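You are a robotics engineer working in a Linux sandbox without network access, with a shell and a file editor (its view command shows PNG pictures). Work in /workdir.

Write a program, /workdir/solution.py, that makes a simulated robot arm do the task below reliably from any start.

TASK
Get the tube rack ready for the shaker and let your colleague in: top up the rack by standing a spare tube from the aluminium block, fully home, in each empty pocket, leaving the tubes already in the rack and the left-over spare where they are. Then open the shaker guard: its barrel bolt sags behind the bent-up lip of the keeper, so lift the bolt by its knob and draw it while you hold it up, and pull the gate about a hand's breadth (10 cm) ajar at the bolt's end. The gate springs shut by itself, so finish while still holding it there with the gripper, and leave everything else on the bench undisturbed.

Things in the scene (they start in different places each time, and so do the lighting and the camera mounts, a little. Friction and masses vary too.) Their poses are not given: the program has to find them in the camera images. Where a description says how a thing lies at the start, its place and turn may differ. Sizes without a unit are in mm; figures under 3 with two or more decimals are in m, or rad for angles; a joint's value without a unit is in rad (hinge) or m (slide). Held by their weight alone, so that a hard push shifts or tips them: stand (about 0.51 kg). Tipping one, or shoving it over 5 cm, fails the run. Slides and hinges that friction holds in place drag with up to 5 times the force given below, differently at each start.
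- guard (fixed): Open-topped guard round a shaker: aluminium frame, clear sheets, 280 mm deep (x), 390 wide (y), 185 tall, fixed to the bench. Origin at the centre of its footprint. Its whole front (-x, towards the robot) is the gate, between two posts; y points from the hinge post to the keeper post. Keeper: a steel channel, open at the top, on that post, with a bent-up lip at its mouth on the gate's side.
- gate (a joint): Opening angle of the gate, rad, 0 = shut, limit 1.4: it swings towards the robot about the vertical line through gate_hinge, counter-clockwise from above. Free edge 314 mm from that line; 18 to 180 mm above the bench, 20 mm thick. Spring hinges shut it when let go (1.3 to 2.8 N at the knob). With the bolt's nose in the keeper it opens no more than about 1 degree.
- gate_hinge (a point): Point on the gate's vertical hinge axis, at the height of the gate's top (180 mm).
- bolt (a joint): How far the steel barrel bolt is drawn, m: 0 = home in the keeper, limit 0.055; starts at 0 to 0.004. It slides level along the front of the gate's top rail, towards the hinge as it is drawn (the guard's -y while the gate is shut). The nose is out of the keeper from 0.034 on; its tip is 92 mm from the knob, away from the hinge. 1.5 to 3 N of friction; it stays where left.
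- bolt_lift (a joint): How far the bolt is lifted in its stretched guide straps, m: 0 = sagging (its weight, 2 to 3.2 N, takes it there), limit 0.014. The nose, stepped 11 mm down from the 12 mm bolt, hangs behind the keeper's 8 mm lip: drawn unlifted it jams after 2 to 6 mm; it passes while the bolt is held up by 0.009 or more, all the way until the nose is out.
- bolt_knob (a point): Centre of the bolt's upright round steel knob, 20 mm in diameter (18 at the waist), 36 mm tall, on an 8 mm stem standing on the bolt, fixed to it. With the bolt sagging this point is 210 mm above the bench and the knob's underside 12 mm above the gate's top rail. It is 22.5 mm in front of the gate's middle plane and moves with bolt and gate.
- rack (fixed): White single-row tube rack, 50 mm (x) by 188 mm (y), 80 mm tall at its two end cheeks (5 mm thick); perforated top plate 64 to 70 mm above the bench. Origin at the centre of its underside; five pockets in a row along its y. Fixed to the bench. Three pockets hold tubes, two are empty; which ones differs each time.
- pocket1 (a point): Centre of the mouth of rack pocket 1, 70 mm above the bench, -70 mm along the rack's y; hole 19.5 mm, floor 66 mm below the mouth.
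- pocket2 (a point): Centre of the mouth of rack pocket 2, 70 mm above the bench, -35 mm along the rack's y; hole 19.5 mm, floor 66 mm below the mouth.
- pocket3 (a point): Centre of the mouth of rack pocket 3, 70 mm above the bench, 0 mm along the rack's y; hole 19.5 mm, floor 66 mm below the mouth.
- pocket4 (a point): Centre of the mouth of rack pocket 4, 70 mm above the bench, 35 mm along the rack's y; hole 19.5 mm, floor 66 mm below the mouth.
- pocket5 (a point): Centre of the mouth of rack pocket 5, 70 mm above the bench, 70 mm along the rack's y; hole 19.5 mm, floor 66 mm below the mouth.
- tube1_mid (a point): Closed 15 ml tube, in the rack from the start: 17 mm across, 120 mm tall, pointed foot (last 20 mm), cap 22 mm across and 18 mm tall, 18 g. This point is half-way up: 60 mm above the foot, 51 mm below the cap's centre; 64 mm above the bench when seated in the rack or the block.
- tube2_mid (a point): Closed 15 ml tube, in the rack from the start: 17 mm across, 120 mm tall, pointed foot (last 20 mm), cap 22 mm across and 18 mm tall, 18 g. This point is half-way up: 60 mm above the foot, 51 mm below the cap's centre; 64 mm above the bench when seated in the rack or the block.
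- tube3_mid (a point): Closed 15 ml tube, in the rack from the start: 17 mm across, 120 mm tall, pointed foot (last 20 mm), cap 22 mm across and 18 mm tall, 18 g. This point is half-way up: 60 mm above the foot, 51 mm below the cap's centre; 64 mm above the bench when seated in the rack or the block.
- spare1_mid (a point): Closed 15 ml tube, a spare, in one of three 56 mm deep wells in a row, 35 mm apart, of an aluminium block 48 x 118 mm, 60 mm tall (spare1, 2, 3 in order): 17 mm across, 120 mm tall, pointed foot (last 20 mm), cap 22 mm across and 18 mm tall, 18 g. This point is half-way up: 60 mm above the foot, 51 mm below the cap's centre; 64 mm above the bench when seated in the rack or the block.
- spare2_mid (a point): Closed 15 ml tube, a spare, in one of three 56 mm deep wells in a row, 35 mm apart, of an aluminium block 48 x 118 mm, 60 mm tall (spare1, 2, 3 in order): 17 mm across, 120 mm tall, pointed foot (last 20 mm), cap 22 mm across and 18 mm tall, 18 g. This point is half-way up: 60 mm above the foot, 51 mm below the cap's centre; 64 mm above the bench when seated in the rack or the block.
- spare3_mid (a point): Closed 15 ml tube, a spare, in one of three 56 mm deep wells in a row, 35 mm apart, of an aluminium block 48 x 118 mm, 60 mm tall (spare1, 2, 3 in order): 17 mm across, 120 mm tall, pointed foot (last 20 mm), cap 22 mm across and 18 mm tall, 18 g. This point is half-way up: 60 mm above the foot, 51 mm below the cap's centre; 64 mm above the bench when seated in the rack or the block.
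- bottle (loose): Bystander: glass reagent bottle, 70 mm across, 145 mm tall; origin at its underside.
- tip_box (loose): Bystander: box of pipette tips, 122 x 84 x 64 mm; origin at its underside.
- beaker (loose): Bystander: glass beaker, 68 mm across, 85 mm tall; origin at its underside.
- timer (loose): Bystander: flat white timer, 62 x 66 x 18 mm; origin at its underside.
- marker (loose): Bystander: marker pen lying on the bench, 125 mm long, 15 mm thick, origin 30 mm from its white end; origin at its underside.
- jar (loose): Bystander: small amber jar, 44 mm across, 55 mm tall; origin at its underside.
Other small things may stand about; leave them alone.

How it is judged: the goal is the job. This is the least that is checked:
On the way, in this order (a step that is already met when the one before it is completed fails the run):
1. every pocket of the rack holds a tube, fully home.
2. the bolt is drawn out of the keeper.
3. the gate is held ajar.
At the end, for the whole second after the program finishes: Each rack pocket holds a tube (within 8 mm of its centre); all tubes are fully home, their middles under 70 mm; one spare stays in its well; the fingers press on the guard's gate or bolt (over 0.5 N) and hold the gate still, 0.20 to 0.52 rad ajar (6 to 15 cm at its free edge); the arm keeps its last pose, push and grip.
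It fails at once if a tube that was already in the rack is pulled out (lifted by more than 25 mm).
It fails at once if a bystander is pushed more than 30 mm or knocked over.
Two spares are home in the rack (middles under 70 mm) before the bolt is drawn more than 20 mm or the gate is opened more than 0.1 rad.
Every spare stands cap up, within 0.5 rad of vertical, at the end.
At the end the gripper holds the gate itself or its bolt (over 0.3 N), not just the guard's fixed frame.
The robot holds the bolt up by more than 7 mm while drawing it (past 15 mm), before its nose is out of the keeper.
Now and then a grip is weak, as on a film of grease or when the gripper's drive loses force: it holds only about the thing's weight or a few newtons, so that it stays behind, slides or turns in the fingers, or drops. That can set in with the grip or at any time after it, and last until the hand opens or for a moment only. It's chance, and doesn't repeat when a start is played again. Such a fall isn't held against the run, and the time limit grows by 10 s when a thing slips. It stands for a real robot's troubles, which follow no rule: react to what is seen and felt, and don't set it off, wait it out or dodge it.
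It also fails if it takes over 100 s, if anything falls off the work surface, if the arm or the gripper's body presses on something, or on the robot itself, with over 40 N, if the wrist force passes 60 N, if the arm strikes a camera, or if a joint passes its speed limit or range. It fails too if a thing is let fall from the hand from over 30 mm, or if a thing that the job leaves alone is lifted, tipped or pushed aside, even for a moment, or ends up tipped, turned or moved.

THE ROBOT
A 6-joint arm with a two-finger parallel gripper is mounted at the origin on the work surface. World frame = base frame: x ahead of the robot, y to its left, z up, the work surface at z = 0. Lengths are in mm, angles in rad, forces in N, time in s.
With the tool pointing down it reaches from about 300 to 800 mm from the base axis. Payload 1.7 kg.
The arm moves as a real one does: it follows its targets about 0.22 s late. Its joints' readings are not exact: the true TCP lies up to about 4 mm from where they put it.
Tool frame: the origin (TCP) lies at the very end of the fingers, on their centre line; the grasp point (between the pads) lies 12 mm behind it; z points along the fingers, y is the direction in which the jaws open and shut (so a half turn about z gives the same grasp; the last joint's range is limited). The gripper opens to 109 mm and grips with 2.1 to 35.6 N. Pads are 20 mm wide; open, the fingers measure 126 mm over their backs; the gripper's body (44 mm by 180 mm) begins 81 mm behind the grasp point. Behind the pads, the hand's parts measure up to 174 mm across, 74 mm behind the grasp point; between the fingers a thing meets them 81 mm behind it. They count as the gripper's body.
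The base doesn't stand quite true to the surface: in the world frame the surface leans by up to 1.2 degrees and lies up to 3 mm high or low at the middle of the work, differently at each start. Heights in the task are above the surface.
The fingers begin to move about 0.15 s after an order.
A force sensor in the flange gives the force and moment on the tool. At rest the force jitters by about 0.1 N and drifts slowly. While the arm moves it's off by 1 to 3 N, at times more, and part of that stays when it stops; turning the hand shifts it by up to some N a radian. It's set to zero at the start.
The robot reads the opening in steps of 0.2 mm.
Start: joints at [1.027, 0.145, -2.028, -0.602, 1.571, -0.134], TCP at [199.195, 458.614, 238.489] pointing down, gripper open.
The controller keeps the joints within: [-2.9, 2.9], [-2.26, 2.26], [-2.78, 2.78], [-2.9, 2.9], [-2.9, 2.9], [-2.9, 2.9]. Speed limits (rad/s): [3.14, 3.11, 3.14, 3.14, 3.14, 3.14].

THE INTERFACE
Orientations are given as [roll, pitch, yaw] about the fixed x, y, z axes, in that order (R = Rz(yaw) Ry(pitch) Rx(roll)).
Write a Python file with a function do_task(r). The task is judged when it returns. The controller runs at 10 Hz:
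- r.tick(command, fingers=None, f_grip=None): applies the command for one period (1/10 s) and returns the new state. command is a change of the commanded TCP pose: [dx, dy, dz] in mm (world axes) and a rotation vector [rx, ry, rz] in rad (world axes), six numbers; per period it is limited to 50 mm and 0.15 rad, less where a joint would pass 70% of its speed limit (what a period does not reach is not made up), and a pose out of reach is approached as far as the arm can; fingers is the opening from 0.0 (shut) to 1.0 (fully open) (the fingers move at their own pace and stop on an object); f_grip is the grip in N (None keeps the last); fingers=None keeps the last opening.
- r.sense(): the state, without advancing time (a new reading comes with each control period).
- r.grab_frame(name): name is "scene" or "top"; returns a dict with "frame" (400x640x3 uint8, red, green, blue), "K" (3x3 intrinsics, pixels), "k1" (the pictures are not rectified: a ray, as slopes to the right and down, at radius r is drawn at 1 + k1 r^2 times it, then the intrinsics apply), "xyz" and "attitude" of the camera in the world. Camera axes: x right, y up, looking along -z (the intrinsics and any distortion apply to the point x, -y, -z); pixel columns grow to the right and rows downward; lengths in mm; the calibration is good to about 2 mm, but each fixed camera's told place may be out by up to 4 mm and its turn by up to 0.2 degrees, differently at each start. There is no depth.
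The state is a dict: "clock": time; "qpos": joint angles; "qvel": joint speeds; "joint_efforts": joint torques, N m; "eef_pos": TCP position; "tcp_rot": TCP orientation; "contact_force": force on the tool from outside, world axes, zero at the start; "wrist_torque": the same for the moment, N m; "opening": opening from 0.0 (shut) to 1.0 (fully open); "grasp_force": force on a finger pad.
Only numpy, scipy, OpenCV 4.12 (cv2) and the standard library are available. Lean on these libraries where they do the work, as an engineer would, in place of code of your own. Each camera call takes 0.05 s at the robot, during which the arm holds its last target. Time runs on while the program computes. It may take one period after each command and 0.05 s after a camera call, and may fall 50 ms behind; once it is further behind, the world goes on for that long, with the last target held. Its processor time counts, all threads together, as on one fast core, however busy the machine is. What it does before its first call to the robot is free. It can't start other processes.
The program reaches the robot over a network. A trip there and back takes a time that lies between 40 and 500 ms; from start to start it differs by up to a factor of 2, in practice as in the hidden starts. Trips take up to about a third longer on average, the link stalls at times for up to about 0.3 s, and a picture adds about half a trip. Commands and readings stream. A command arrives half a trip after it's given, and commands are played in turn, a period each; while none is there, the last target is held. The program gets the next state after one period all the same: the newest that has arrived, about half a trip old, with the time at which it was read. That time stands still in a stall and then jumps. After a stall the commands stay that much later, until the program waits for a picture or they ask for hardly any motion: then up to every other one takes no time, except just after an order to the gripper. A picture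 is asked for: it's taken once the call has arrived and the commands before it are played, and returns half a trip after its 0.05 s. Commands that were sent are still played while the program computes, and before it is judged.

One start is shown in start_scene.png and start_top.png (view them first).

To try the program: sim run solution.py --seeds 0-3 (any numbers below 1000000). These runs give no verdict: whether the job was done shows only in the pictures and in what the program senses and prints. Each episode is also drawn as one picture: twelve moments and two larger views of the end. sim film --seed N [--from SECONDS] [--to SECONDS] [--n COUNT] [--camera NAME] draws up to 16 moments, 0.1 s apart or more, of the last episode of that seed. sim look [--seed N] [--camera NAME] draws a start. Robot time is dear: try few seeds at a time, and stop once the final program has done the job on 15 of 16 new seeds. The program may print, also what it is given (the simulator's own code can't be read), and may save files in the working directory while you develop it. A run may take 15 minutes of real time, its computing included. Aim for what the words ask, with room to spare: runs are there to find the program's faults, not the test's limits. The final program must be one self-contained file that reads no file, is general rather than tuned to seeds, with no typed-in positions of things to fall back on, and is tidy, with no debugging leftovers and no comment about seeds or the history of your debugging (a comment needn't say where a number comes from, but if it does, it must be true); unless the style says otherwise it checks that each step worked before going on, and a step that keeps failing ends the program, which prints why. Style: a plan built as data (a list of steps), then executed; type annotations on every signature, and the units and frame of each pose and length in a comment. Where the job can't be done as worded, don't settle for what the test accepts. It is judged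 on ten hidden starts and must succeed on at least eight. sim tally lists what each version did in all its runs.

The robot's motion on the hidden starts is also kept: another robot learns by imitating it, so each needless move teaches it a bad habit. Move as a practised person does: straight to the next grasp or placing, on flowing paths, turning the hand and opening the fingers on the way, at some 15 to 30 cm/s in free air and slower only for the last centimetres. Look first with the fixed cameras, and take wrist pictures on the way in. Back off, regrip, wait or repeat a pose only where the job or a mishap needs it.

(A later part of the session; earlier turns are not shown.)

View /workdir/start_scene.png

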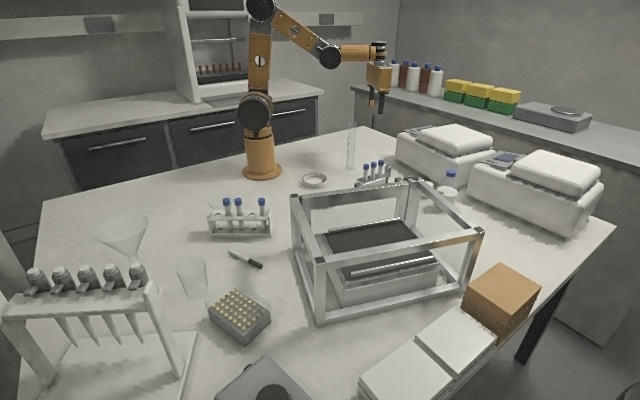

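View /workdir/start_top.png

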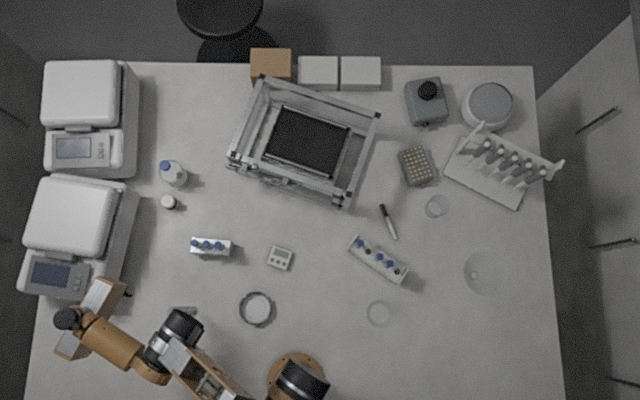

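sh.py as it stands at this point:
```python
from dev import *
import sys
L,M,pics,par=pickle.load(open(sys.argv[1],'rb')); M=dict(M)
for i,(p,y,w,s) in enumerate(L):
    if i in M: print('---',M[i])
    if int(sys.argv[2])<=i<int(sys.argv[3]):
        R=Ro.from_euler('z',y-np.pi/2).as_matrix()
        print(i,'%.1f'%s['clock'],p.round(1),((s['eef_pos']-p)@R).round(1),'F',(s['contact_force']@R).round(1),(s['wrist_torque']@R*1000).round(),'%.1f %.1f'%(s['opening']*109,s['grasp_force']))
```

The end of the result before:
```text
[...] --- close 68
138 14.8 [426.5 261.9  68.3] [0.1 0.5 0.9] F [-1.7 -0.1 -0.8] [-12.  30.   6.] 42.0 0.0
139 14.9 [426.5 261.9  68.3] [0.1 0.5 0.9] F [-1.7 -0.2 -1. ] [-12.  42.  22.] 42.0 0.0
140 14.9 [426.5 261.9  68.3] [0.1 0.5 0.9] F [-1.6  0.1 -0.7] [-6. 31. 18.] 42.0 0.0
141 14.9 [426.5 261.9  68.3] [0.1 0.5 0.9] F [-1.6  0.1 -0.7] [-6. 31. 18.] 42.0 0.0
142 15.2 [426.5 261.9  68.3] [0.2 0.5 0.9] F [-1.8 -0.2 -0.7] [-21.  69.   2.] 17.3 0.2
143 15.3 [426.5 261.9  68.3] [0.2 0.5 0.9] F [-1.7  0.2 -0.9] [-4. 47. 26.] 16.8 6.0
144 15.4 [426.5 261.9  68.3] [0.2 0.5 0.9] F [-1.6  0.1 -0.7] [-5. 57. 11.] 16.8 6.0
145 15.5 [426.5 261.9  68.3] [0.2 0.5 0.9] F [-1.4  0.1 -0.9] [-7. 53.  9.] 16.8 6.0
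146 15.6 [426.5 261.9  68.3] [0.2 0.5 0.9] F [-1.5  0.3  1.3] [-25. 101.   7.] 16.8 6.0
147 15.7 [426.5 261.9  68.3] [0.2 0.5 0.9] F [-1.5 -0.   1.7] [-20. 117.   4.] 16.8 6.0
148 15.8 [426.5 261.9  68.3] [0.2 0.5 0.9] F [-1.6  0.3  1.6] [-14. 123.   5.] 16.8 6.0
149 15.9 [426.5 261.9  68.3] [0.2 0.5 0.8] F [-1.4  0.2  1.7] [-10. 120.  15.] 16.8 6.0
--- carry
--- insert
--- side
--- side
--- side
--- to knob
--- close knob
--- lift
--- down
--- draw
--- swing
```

```bash
cd /workdir; python3 sh.py data/e2.pkl 150 600 | awk '{print}' | cut -c1-120 | awk 'NR%2==0 || /---/'
```

View /workdir/pics/film_16_3.png

```text
--- close 103
--- close 86
--- close 80
--- close 76
--- close 72
--- close 68
151 16.1 [426.5 261.8  71.8] [ 0.2  0.5 -2.7] F [-1.3 -0.1 -0.9] [-21.  31.   9.] 35.2 0.0
153 16.3 [426.4 261.8  75.3] [ 0.3  0.5 -6.2] F [-1.3  0.1 -0.7] [-10.  29.  18.] 42.0 0.0
155 16.5 [426.4 261.8  75.3] [-0.5  0.2 -4.8] F [-1.2  0.1 -1.2] [-14.  23.   6.] 42.0 0.0
157 16.7 [426.4 261.8  75.3] [-0.2  0.3 -0.4] F [-1.3 -0.4 -1.4] [-18.  18.   8.] 42.0 0.0
159 16.9 [426.4 261.8  75.3] [-0.5  0.2  0.1] F [-1.1 -0.2 -1.4] [-17.  37.  17.] 42.0 0.0
161 17.1 [426.4 261.8  75.3] [-0.6  0.2  0.2] F [-0.8 -0.1 -1.3] [-15.  25.   3.] 37.6 0.0
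163 17.3 [426.4 261.8  75.3] [-0.1  0.1  0.5] F [-0.7  0.  -1.1] [-9. 44.  8.] 20.1 6.0
165 17.5 [426.4 261.8  75.3] [0.2 0.2 0.7] F [-0.7  0.5 -1.3] [-2. 24. 14.] 20.8 1.8
--- carry
166 17.6 [426.3 261.8  79.1] [ 0.3  0.2 -3.1] F [-0.7  0.2 -1.1] [-13.  24.   2.] 20.8 1.7
168 17.8 [425.8 261.7 109.9] [  0.9   0.3 -33.7] F [-0.4  0.6 -0.8] [-8.  9.  2.] 20.8 1.7
170 18.0 [424.9 261.4 158.8] [  0.9   0.2 -76.2] F [-0.9 -0.9 -1.6] [-12.  26.  -0.] 20.8 1.7
172 18.2 [424.3 253.3 200.9] [  2.2   8.2 -91.6] F [-0.2 -0.6 -1.9] [-17.  15.   3.] 20.8 1.7
174 18.4 [424.7 218.5 223.6] [  6.2  42.7 -64.9] F [-1.6  0.6 -1.3] [ 9. 23. 11.] 20.8 1.7
176 18.6 [425.7 170.9 224.9] [ 12.1  79.3 -26.6] F [ 0.8  1.4 -1.1] [51. 11.  0.] 20.8 1.7
178 18.8 [426.9 116.  224.7] [ 22.2 100.1   0.5] F [-0.4  0.9 -0.4] [32. -0.  3.] 20.8 1.7
180 19.0 [428.   61.1 224.4] [ 28.5 106.2   4.7] F [-0.5  1.4 -0.7] [ 3. 30.  5.] 20.8 1.7
182 19.2 [429.2   6.2 224.2] [ 34.2 105.6   5.4] F [-1.4  0.4 -0.8] [ 6. 44. 15.] 20.8 1.7
184 19.4 [430.4 -48.7 224. ] [ 41.  108.    5.5] F [-0.4 -0.8 -1.4] [ 9. 26. 14.] 20.8 1.7
186 19.6 [ 431.6 -103.6  223.7] [ 44.5 101.4   5.5] F [-0.3 -0.2 -0.8] [-3. 17. -6.] 20.8 1.7
188 19.8 [ 432.8 -158.4  223.5] [ 48.4 102.7   5.1] F [ 0.4 -0.8 -0.1] [17. 39.  9.] 20.8 1.7
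190 20.0 [ 433.8 -202.6  218.4] [50.7 97.4 10.3] F [-1.3  1.2  0. ] [ 7. 22.  1.] 20.8 1.7
192 20.2 [ 435.  -230.   187.4] [37.  67.4 41.1] F [-1.4  1.4 -1.1] [ 5. 41.  3.] 20.8 1.7
194 20.4 [ 435.6 -232.9  157.1] [16.1 32.3 62.5] F [-1.3  0.5 -1.1] [-6. 38. 12.] 20.8 1.7
196 20.6 [ 435.6 -232.9  153.2] [ 5.3  6.9 44.1] F [-0.6 -0.1 -0.2] [-52.  42.   5.] 20.8 1.7
198 20.8 [ 435.6 -232.9  153.2] [ 1.1  0.1 13.4] F [-1.   0.5 -1.1] [ 4. 20. 15.] 21.0 1.7
200 21.0 [ 435.6 -232.9  153.2] [ 0.9 -0.6  5. ] F [-0.7  1.3 -1.2] [16. 23.  8.] 21.0 1.7
202 21.2 [ 435.6 -232.9  153.2] [ 0.7 -0.2  2.7] F [-0.7  0.8 -0.4] [16. 26.  8.] 21.0 1.7
--- insert
205 22.1 [ 435.8 -232.9  146.5] [0.3 0.3 7.6] F [-1.   0.1 -0.4] [-2. 20. 16.] 21.0 1.7
207 22.3 [ 435.9 -232.9  138.7] [ 0.2  0.1 12.5] F [-0.4  0.6  0.2] [-8. 10.  1.] 21.0 1.7
209 22.5 [ 436.1 -232.8  130.9] [ 0.   0.2 13.4] F [-1.6  0.3 -0.1] [-2. 37. 10.] 21.0 1.7
211 22.7 [ 436.2 -232.8  123.1] [-0.1  0.2 13.6] F [-1.   0.6  0.5] [12. 37.  6.] 21.0 1.7
213 22.9 [ 436.3 -232.8  115.3] [-0.1  0.1 13.8] F [-1.   0.5 -0.1] [ 4. 20.  3.] 21.0 1.7
215 23.1 [ 436.5 -232.7  107.5] [-0.2  0.  13.8] F [-1.1  0.6 -0.7] [ 6. 32.  7.] 21.0 1.7
217 23.3 [ 436.6 -232.7   99.7] [-0.3 -0.1 14.2] F [-0.4 -0.1 -0.9] [-6. 27.  0.] 21.0 1.7
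219 23.5 [ 436.8 -232.6   91.9] [-0.4 -0.1 13.8] F [-0.8  0.6 -0.3] [ 4. 28.  2.] 21.0 1.7
221 23.7 [ 436.9 -232.6   84.1] [-0.2 -0.  14.2] F [-1.1  0.7 -0.4] [10. 30. 15.] 21.0 1.7
223 23.9 [ 436.9 -232.6   81.2] [0.2 0.2 8.9] F [-0.2  0.9 -0.2] [10. 42. 14.] 21.0 1.7
225 24.1 [ 437.  -232.6   79.7] [0.2 0.4 4.3] F [-0.7  0.6 -0.8] [ 6. 37. -3.] 21.0 1.7
227 24.3 [ 437.  -232.6   78.1] [0.4 0.2 3.8] F [-1.   0.9 -0.4] [10. 37. 18.] 21.0 1.7
229 24.5 [ 437.  -232.6   76.6] [0.4 0.2 3.7] F [-1.1  0.2 -0.4] [-3. 47.  9.] 21.0 1.7
231 24.7 [ 437.  -232.6   75. ] [0.4 0.2 3.5] F [-1.1  0.7 -0.3] [ 3. 53. 15.] 21.0 1.7
233 24.9 [ 437.1 -232.6   73.4] [0.4 0.2 3.7] F [-1.   0.8 -0.8] [ 1. 48.  9.] 21.0 1.7
235 25.1 [ 437.1 -232.5   72. ] [0.4 0.2 3.3] F [-0.9  1.1 -0.3] [18. 54.  6.] 21.0 1.7
237 25.3 [ 437.1 -232.5   71.2] [0.4 0.2 2.6] F [-0.7  1.  -0.6] [ 4. 44.  8.] 20.8 1.7
239 25.5 [ 437.1 -232.5   71.2] [0.4 0.2 1.5] F [-0.9  0.3 -0.5] [-0. 24.  7.] 20.6 1.7
241 25.7 [ 437.1 -232.5   71.2] [0.4 0.2 0.9] F [-1.2  0.1 -0.1] [-2. 68.  3.] 20.3 1.7
243 25.9 [ 437.1 -232.5   71.2] [0.3 0.4 0.7] F [-2.2  0.7 -0.5] [  3. 301.  -4.] 19.8 1.7
245 26.1 [ 437.1 -232.5   71.2] [0.3 0.4 0.7] F [-2.2  0.7 -0.8] [ 10. 314.  -7.] 19.8 1.7
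--- side
246 26.2 [ 437.3 -232.4   71.4] [0.1 0.3 0.6] F [-2.   0.5 -0.5] [  6. 316.   4.] 19.8 1.7
248 26.4 [ 437.7 -232.2   71.8] [-0.4  0.4  0.2] F [-2.4  0.6 -0.7] [  5. 317.  13.] 19.8 1.7
250 26.6 [ 438.5 -231.8   72.5] [-1.2  0.5 -0.6] F [-2.8  0.7 -0.4] [  8. 388.   2.] 19.8 1.7
252 26.8 [ 439.3 -231.3   73.2] [-1.5  0.8 -1.3] F [-3.6  0.  -0.7] [  1. 456.  13.] 20.5 1.7
254 27.0 [ 440.  -230.9   73.9] [-2.6  1.1 -2.3] F [-8.1 -0.4  1.1] [ -59. 1568.  -16.] 19.6 5.9
256 27.2 [ 440.8 -230.5   74.7] [-3.   1.4 -2.9] F [-9.3 -0.7  0.6] [-100. 1729.   -0.] 19.9 6.2
258 27.4 [ 441.2 -230.2   75.1] [-2.8  1.7 -3. ] F [-9.6 -0.4 -1. ] [-148. 1819.   -0.] 20.8 6.2
260 27.6 [ 441.1 -230.3   75.2] [-2.5  1.9 -3. ] F [-11.5  -1.2  -3.4] [-306. 2048.   -1.] 21.0 6.0
262 27.8 [ 440.6 -230.5   75.2] [-1.9  2.  -2.9] F [-12.3  -1.9  -4.1] [-365. 2148.    4.] 21.1 5.9
264 28.0 [ 439.6 -231.1   75.2] [-0.7  2.  -2.8] F [-12.1  -2.4  -4.1] [-365. 2092.   -7.] 21.1 5.9
266 28.2 [ 438.6 -231.7   75.2] [ 0.6  2.  -2.6] F [-11.7  -2.   -4.3] [-328. 2030.   -1.] 21.1 5.9
268 28.4 [ 437.6 -232.3   75.2] [ 1.8  1.8 -2.2] F [-11.   -1.6  -4.4] [-281. 1977.  -17.] 21.1 6.0
270 28.6 [ 436.5 -232.9   75.2] [ 3.   1.6 -1.9] F [-8.7 -0.2 -4. ] [-106. 1648.  -15.] 21.1 6.0
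272 28.8 [ 435.5 -233.4   75.2] [ 3.6  1.6 -1.6] F [-5.6  0.5 -2.3] [ -36. 1047.   -7.] 20.6 5.9
274 29.0 [ 434.5 -234.    75.2] [ 3.3  1.5 -0.9] F [-4.8  0.2 -2.2] [-10. 936.  -5.] 18.9 5.7
276 29.2 [ 433.5 -234.6   75.2] [3.2 0.7 0.5] F [-1.5  2.1 -1.8] [168. 216.  11.] 18.0 4.8
278 29.4 [ 432.9 -234.9   75.2] [2.7 0.2 1.1] F [-1.   0.9 -0.8] [51. 15. 22.] 17.9 4.9
280 29.6 [ 432.9 -234.9   75.2] [1.4 0.3 1. ] F [ 0.5  0.7 -0.7] [ 48. -89.  14.] 17.9 5.1
282 29.8 [ 433.4 -234.6   75.2] [0.3 0.2 1. ] F [ 0.9  0.7 -0.8] [  41. -153.   11.] 17.7 5.1
284 30.0 [ 434.4 -234.1   75.2] [-1.1  0.2  0.9] F [ 0.4  1.  -0.4] [  35. -101.   -0.] 17.3 5.1
286 30.2 [ 435.3 -233.5   75.2] [-2.3  0.2  0.9] F [ 0.7  0.6 -0.2] [  33. -122.    4.] 17.3 5.2
288 30.4 [ 436.3 -233.    75.2] [-3.2  0.3  0.9] F [-0.1  0.4 -1. ] [ 11. -27.   5.] 17.3 5.1
290 30.6 [ 436.8 -232.7   75.2] [-1.6 -0.3  1.9] F [-1.3  0.5 -1.2] [ 1. 30. 12.] 17.5 5.2
--- side
293 30.9 [ 436.8 -232.1   75.2] [-0.5 -0.8  2. ] F [-5.2  2.   1.1] [308. 925. -10.] 18.4 6.1
295 31.1 [ 436.4 -231.4   75.2] [-0.2 -1.3  1.3] F [-6.   1.7  1.3] [ 228. 1124.   -3.] 18.5 6.2
297 31.3 [ 435.8 -230.4   75.2] [-0.  -2.3  1.2] F [-7.   1.5  1.6] [ 179. 1282.  -11.] 18.5 6.4
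299 31.5 [ 435.3 -229.4   75.2] [ 0.1 -3.3  1.2] F [-7.4  1.2  1.5] [ 139. 1423.   -7.] 18.7 6.6
301 31.7 [ 434.9 -228.7   75.2] [ 0.2 -3.8  1.1] F [-7.7  0.6  2. ] [ -51. 1479.   -5.] 18.7 6.7
303 31.9 [ 434.6 -228.2   75.2] [ 0.1 -3.1  0.4] F [-7.3 -2.4  1.6] [-488. 1385.  -11.] 18.7 6.5
305 32.1 [ 434.9 -228.7   75.2] [-0.  -1.9  0.2] F [-6.6 -2.1  1.4] [-595. 1367.  -21.] 18.5 6.6
307 32.3 [ 435.3 -229.5   75.2] [-0.  -0.9  0.1] F [-7.  -2.2  1.4] [-651. 1351.  -19.] 18.5 6.6
309 32.5 [ 435.9 -230.5   75.2] [-0.   0.3  0.1] F [-6.5 -2.7  1.1] [-661. 1343.   -8.] 18.5 6.6
311 32.7 [ 436.5 -231.5   75.2] [-0.1  1.5  0.1] F [-6.6 -2.5  1.7] [-659. 1346.  -14.] 18.5 6.6
313 32.9 [ 437.  -232.6   75.2] [0.1 2.4 0.3] F [-6.7 -1.6 -1.9] [-423. 1364.  -10.] 18.7 7.0
315 33.1 [ 437.6 -233.6   75.2] [0.4 2.9 0.6] F [-7.4  0.6 -1.7] [-101. 1547.  -19.] 18.9 7.4
317 33.3 [ 438.2 -234.6   75.2] [0.6 3.3 0.6] F [-9.1  1.4 -0.2] [  96. 1867.    1.] 19.1 7.5
319 33.5 [ 438.8 -235.6   75.2] [0.9 3.6 0.6] F [-11.4   2.    0.5] [ 237. 2151.  -11.] 19.2 7.8
321 33.7 [ 439.2 -236.4   75.2] [0.8 3.3 0.5] F [-10.6   3.4   0.2] [ 365. 2092.   -6.] 19.2 7.7
323 33.9 [ 439.5 -236.9   75.2] [0.8 3.  0.4] F [-10.7   3.3   0.5] [ 449. 2098.    3.] 19.2 7.8
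325 34.1 [ 439.2 -236.4   75.2] [0.8 1.8 0.3] F [-9.7  2.8 -0.7] [ 399. 1910.   -3.] 19.2 7.4
327 34.3 [ 438.8 -235.7   75.2] [0.8 0.7 0.3] F [-9.5  2.9 -0. ] [ 411. 1952.    7.] 19.2 7.4
329 34.5 [ 438.3 -234.7   75.2] [ 0.8 -0.4  0.2] F [-9.7  2.9 -0. ] [ 432. 1962.   10.] 19.2 7.4
331 34.7 [ 437.7 -233.8   75.2] [ 0.8 -1.5  0.3] F [-9.7  3.2  0.3] [ 438. 1961.    2.] 19.2 7.4
333 34.9 [ 437.3 -233.    75.2] [ 0.7 -2.2  0.2] F [-9.2  2.7  1.7] [ 339. 1917.    3.] 19.2 7.1
335 35.1 [ 437.  -232.6   75.2] [ 0.3 -1.9 -0.4] F [-8.5  0.7  2.3] [  -9. 1570.    7.] 18.9 6.4
--- side
336 35.2 [ 437.  -232.6   75.2] [ 0.2 -1.5 -0.6] F [-7.5 -0.3  1.7] [-127. 1426.    0.] 18.7 6.3
338 35.4 [ 437.  -232.6   75.2] [ 0.1 -1.2 -0.7] F [-6.7 -0.8  1.8] [-194. 1321.    6.] 18.5 6.2
340 35.6 [ 437.  -232.6   75.2] [ 0.7 -0.3 -0.7] F [-0.8  0.2 -0.1] [-2. 21.  8.] 38.3 0.0
--- to knob
341 35.7 [ 436.9 -232.6   79.1] [ 0.5  0.3 -4.4] F [-0.4 -0.   0.2] [-4. 25.  1.] 41.8 0.0
343 35.9 [ 436.2 -233.1  109.6] [  1.6   0.1 -33.3] F [-0.6  0.7 -0.8] [ 2. 29.  3.] 42.0 0.0
345 36.1 [ 434.9 -233.8  158.3] [  2.    2.2 -71.1] F [ 0.2  1.6 -0.6] [19. 41.  7.] 42.0 0.0
347 36.3 [ 434.  -234.   205.1] [  2.7   2.3 -90.2] F [-0.5  0.3 -1.3] [-7. 32.  9.] 42.0 0.0
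349 36.5 [ 440.9 -217.5  242.7] [-10.7  -9.9 -75.1] F [-1.4 -0.8 -0.2] [-0. 30.  4.] 42.0 0.0
351 36.7 [ 457.4 -180.6  254.3] [-39.4 -36.  -43.9] F [-1.8  0.8 -0.4] [-25.  60.  -1.] 42.0 0.0
353 36.9 [ 479.1 -132.9  254.9] [-59.3 -62.4 -14. ] F [-2.2  0.3 -0.3] [-24.  58.   9.] 42.0 0.0
355 37.0 [501.8 -83.1 255.5] [-78.1 -96.8  -6.8] F [-0.7 -0.2 -0.6] [-22.  44.   3.] 42.0 0.0
357 37.3 [524.4 -33.3 256.1] [-56.1 -82.    2.2] F [-0.2  0.6 -0.3] [ 3. 29. 11.] 42.0 0.0
359 37.5 [547.1  16.5 256.7] [-55.3 -97.7   2.3] F [ 0.  -1.   0.1] [-25.  22.   8.] 42.0 0.0
361 37.7 [566.   58.  257.3] [-47.1 -99.3   2.5] F [-0.6 -2.   0. ] [-28.  37.   1.] 42.0 0.0
363 37.9 [576.   79.7 246.4] [-31.7 -73.3  14.1] F [-1.4  0.4 -0.6] [ 4. 23.  7.] 42.0 0.0
365 38.1 [577.6  82.3 223.6] [-14.7 -32.2  36.7] F [ 0.5 -0.3 -0.6] [ 3.  3. -1.] 42.0 0.0
367 38.3 [577.9  82.4 204.4] [-6.  -6.7 42.9] F [-1.   0.1  0.8] [21. 39. 10.] 42.0 0.0
369 38.5 [578.   82.4 200.6] [ 0.  -0.8 27.9] F [-0.6 -0.7 -0. ] [-9. 28.  3.] 42.0 0.0
371 38.7 [578.   82.4 200.6] [ 0.4  0.  10.7] F [-0.2 -0.8 -0.6] [-10.  16.  -2.] 42.0 0.0
373 38.9 [578.   82.4 200.6] [0.3 0.3 2.6] F [-1.  -0.7 -0. ] [-13.  14.   1.] 42.0 0.0
375 39.1 [578.   82.4 200.6] [0.4 0.4 1.8] F [-0.5  0.1  0.4] [ 8. 17.  9.] 42.0 0.0
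--- close knob
378 39.8 [578.   82.4 200.6] [0.2 0.4 0.9] F [-0.1  0.   0.7] [-1. 12. 13.] 42.0 0.0
380 40.0 [578.   82.4 200.6] [0.2 0.4 0.9] F [-0.3  0.3  0.5] [ 4. 11. -1.] 28.6 0.0
382 40.2 [578.   82.4 200.6] [0.3 0.3 0.8] F [ 0.9  0.3 -0.9] [ -18. -247.    5.] 19.8 15.0
384 40.4 [578.   82.4 200.6] [0.3 0.4 0.9] F [ 0.9  0.2 -1.1] [ -10. -242.   14.] 19.8 15.0
386 40.6 [578.   82.4 200.6] [0.3 0.4 0.9] F [ 1.   0.4 -1.2] [ -13. -241.    6.] 19.8 15.0
388 40.8 [578.   82.4 200.6] [0.3 0.3 0.9] F [ 1.2  0.2 -1.2] [ -16. -242.   11.] 19.8 15.0
--- lift
389 40.9 [578.   82.4 201. ] [0.3 0.4 0.4] F [ 1.   0.2 -1.5] [ -10. -249.   16.] 19.8 15.0
391 41.1 [578.   82.4 202. ] [ 0.3  0.4 -0.6] F [ 1.1  0.3 -1.3] [ -15. -241.    4.] 19.8 15.0
393 41.3 [578.   82.3 203.5] [ 0.3  0.4 -2.1] F [ 0.9  0.2 -1.1] [ -22. -236.    5.] 19.8 15.0
395 41.5 [577.9  82.3 205.1] [ 0.2  0.5 -3.7] F [0.7 0.1 2.7] [   9. -255.   22.] 19.8 15.0
397 41.7 [577.9  82.2 206.6] [-1.1  0.4 -4.9] F [ 0.8 -1.6 -4. ] [-210. -560.  137.] 19.8 15.0
399 41.9 [577.9  82.2 208.2] [-0.3  0.5 -2.9] F [ 0.9 -1.5 -3.3] [-180. -397.   68.] 19.8 15.0
401 42.1 [577.9  82.1 209.8] [-0.   0.6 -2.2] F [ 1.5 -1.7 -4.5] [-214. -325.   31.] 19.8 15.0
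403 42.3 [577.9  82.1 211.3] [ 0.1  0.7 -1.9] F [ 1.5 -1.  -4.8] [-211. -300.   16.] 19.8 15.0
405 42.5 [577.8  82.  212.9] [ 0.1  0.7 -1.9] F [ 0.9 -0.8 -5. ] [-233. -274.   18.] 19.8 15.0
407 42.7 [577.8  82.  214.4] [ 0.2  0.8 -1.8] F [ 0.8 -1.  -4.1] [-238. -275.   11.] 19.8 15.0
409 42.9 [577.8  81.9 216. ] [ 0.2  0.8 -1.8] F [ 1.1 -1.7 -4.9] [-285. -276.    2.] 19.8 15.0
411 43.1 [577.8  81.9 217.4] [ 0.   0.8 -1.9] F [ 1.3 -1.4 -7. ] [-326. -271.   18.] 19.8 15.0
413 43.3 [577.8  81.8 218.1] [-0.8  0.8 -2.6] F [  1.8  -1.8 -10.1] [-399. -519.   78.] 19.8 15.0
415 43.5 [577.8  81.8 218.1] [-1.5  0.8 -2.5] F [  1.9  -1.1 -16.8] [-212. -578.  105.] 19.8 15.0
417 43.7 [577.8  81.8 218.1] [-1.8  0.8 -2.4] F [  1.6   0.4 -23.6] [  39. -566.  121.] 19.8 15.0
--- down
420 44.0 [577.8  81.9 217.1] [-1.8  0.8 -1.2] F [  1.    1.  -26.9] [ 168. -529.  113.] 19.8 15.0
422 44.2 [577.8  81.9 215.6] [-1.8  0.8  0.3] F [  1.4   1.3 -27.2] [ 163. -529.  115.] 19.8 15.0
424 44.4 [577.8  81.9 215.1] [-1.9  0.7  0.7] F [  1.3   1.2 -27.3] [ 157. -524.  110.] 19.8 15.0
426 44.6 [577.8  81.9 215.1] [-1.9  0.7  0.7] F [  1.7   1.3 -27. ] [ 160. -525.  125.] 19.8 15.0
428 44.8 [577.8  81.9 215.1] [-1.9  0.7  0.7] F [  1.6   1.4 -27.2] [ 164. -514.  112.] 19.8 15.0
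--- draw
429 44.9 [577.8  79.8 215.1] [-1.9  2.8  0.7] F [  1.4   1.5 -27.3] [ 162. -523.  112.] 19.8 15.0
431 45.1 [577.6  73.8 215.1] [-1.8  8.6  0.7] F [  1.1   1.9 -27.5] [ 369. -491.  107.] 19.8 15.0
433 45.3 [577.4  67.9 215.1] [-1.3 11.3  0.7] F [  1.6   2.8 -27.1] [ 362. -455.   44.] 19.8 15.0
435 45.5 [577.3  61.9 215. ] [-0.2 11.4  0.7] F [  0.5   3.2 -23.3] [ 366. -316.  -38.] 19.8 15.0
437 45.7 [577.1  55.9 215. ] [ 0.2 11.   0.7] F [  1.1   2.7 -22.4] [ 367. -155.  -60.] 19.8 15.0
439 45.9 [577.   49.9 215. ] [ 0.1 10.9  0.7] F [  0.9   2.4 -22.8] [ 363. -120.  -57.] 19.8 15.0
441 46.1 [576.8  43.9 215. ] [ 0.1 11.   0.7] F [ -0.1   3.4 -23.9] [357. -81. -43.] 19.8 15.0
443 46.3 [576.6  37.9 214.9] [ 0.1 11.   0.7] F [  1.3   2.3 -23.7] [361. -92. -48.] 19.8 15.0
445 46.5 [576.6  35.9 214.9] [0.1 6.8 0.7] F [  1.4   2.3 -24.4] [357. -95. -65.] 19.8 15.0
447 46.7 [576.6  35.9 214.9] [0.1 2.  0.6] F [  1.6   1.7 -24.2] [ 341. -122.  -59.] 19.8 15.0
449 46.9 [576.6  35.9 214.9] [0.1 0.7 0.6] F [  1.4   2.1 -24.8] [ 345. -100.  -67.] 19.8 15.0
--- swing
452 47.2 [569.8  35.6 214.5] [6.9 0.7 1.1] F [  2.3   2.5 -26.3] [ 346. -208.  -60.] 19.8 15.0
454 47.4 [562.1  35.1 214.1] [12.3  0.5  1.5] F [  1.4   2.2 -24.5] [ 209. -159.  -99.] 19.8 15.0
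456 47.6 [554.4  34.3 213.6] [13.6  0.1  1.8] F [  2.1  -0.9 -24.9] [ -60. -189.  -86.] 19.8 15.0
458 47.8 [546.7  33.3 213.1] [13.7 -0.3  2.1] F [  2.1  -2.7 -24. ] [-425. -166. -112.] 19.8 15.0
460 48.0 [539.   31.9 212.7] [14.3 -0.2  2.4] F [  1.6  -2.2 -23.5] [-416. -154. -134.] 19.8 15.0
462 48.2 [531.4  30.2 212.2] [14.5 -0.1  2.7] F [  2.1  -2.2 -20.1] [-436. -109. -176.] 19.8 15.0
464 48.4 [523.9  28.3 211.8] [14.4  0.   3. ] F [  2.   -1.5 -16.3] [-407.  -63. -225.] 19.8 15.0
466 48.6 [516.4  26.1 211.3] [15.   0.   3.3] F [  1.7  -2.3 -12.8] [-414. -110. -225.] 19.8 15.0
468 48.8 [510.   24.  210.9] [14.8 -0.1  3.5] F [ 1.4 -2.  -8.9] [-390.  -35. -263.] 19.8 15.0
470 49.0 [510.   24.  210.9] [ 6.7 -0.1  3.3] F [ 1.6 -3.1 -4. ] [-380.    8. -309.] 19.8 15.0
472 49.2 [510.   24.  210.9] [1.9 0.  2.2] F [ 0.9 -2.8 -3.5] [-405. -141. -225.] 19.8 15.0
474 49.4 [510.   24.  210.9] [0.9 0.2 1.2] F [ 1.6 -1.9 -2.5] [-397. -259. -204.] 19.8 15.0
476 49.6 [510.   24.  210.9] [0.6 0.3 1.1] F [ 1.6 -2.3 -2.9] [-407. -304. -189.] 19.8 15.0
478 49.8 [510.   24.  210.9] [0.5 0.3 1. ] F [ 1.4 -2.1 -2.8] [-402. -309. -176.] 19.8 15.0
```

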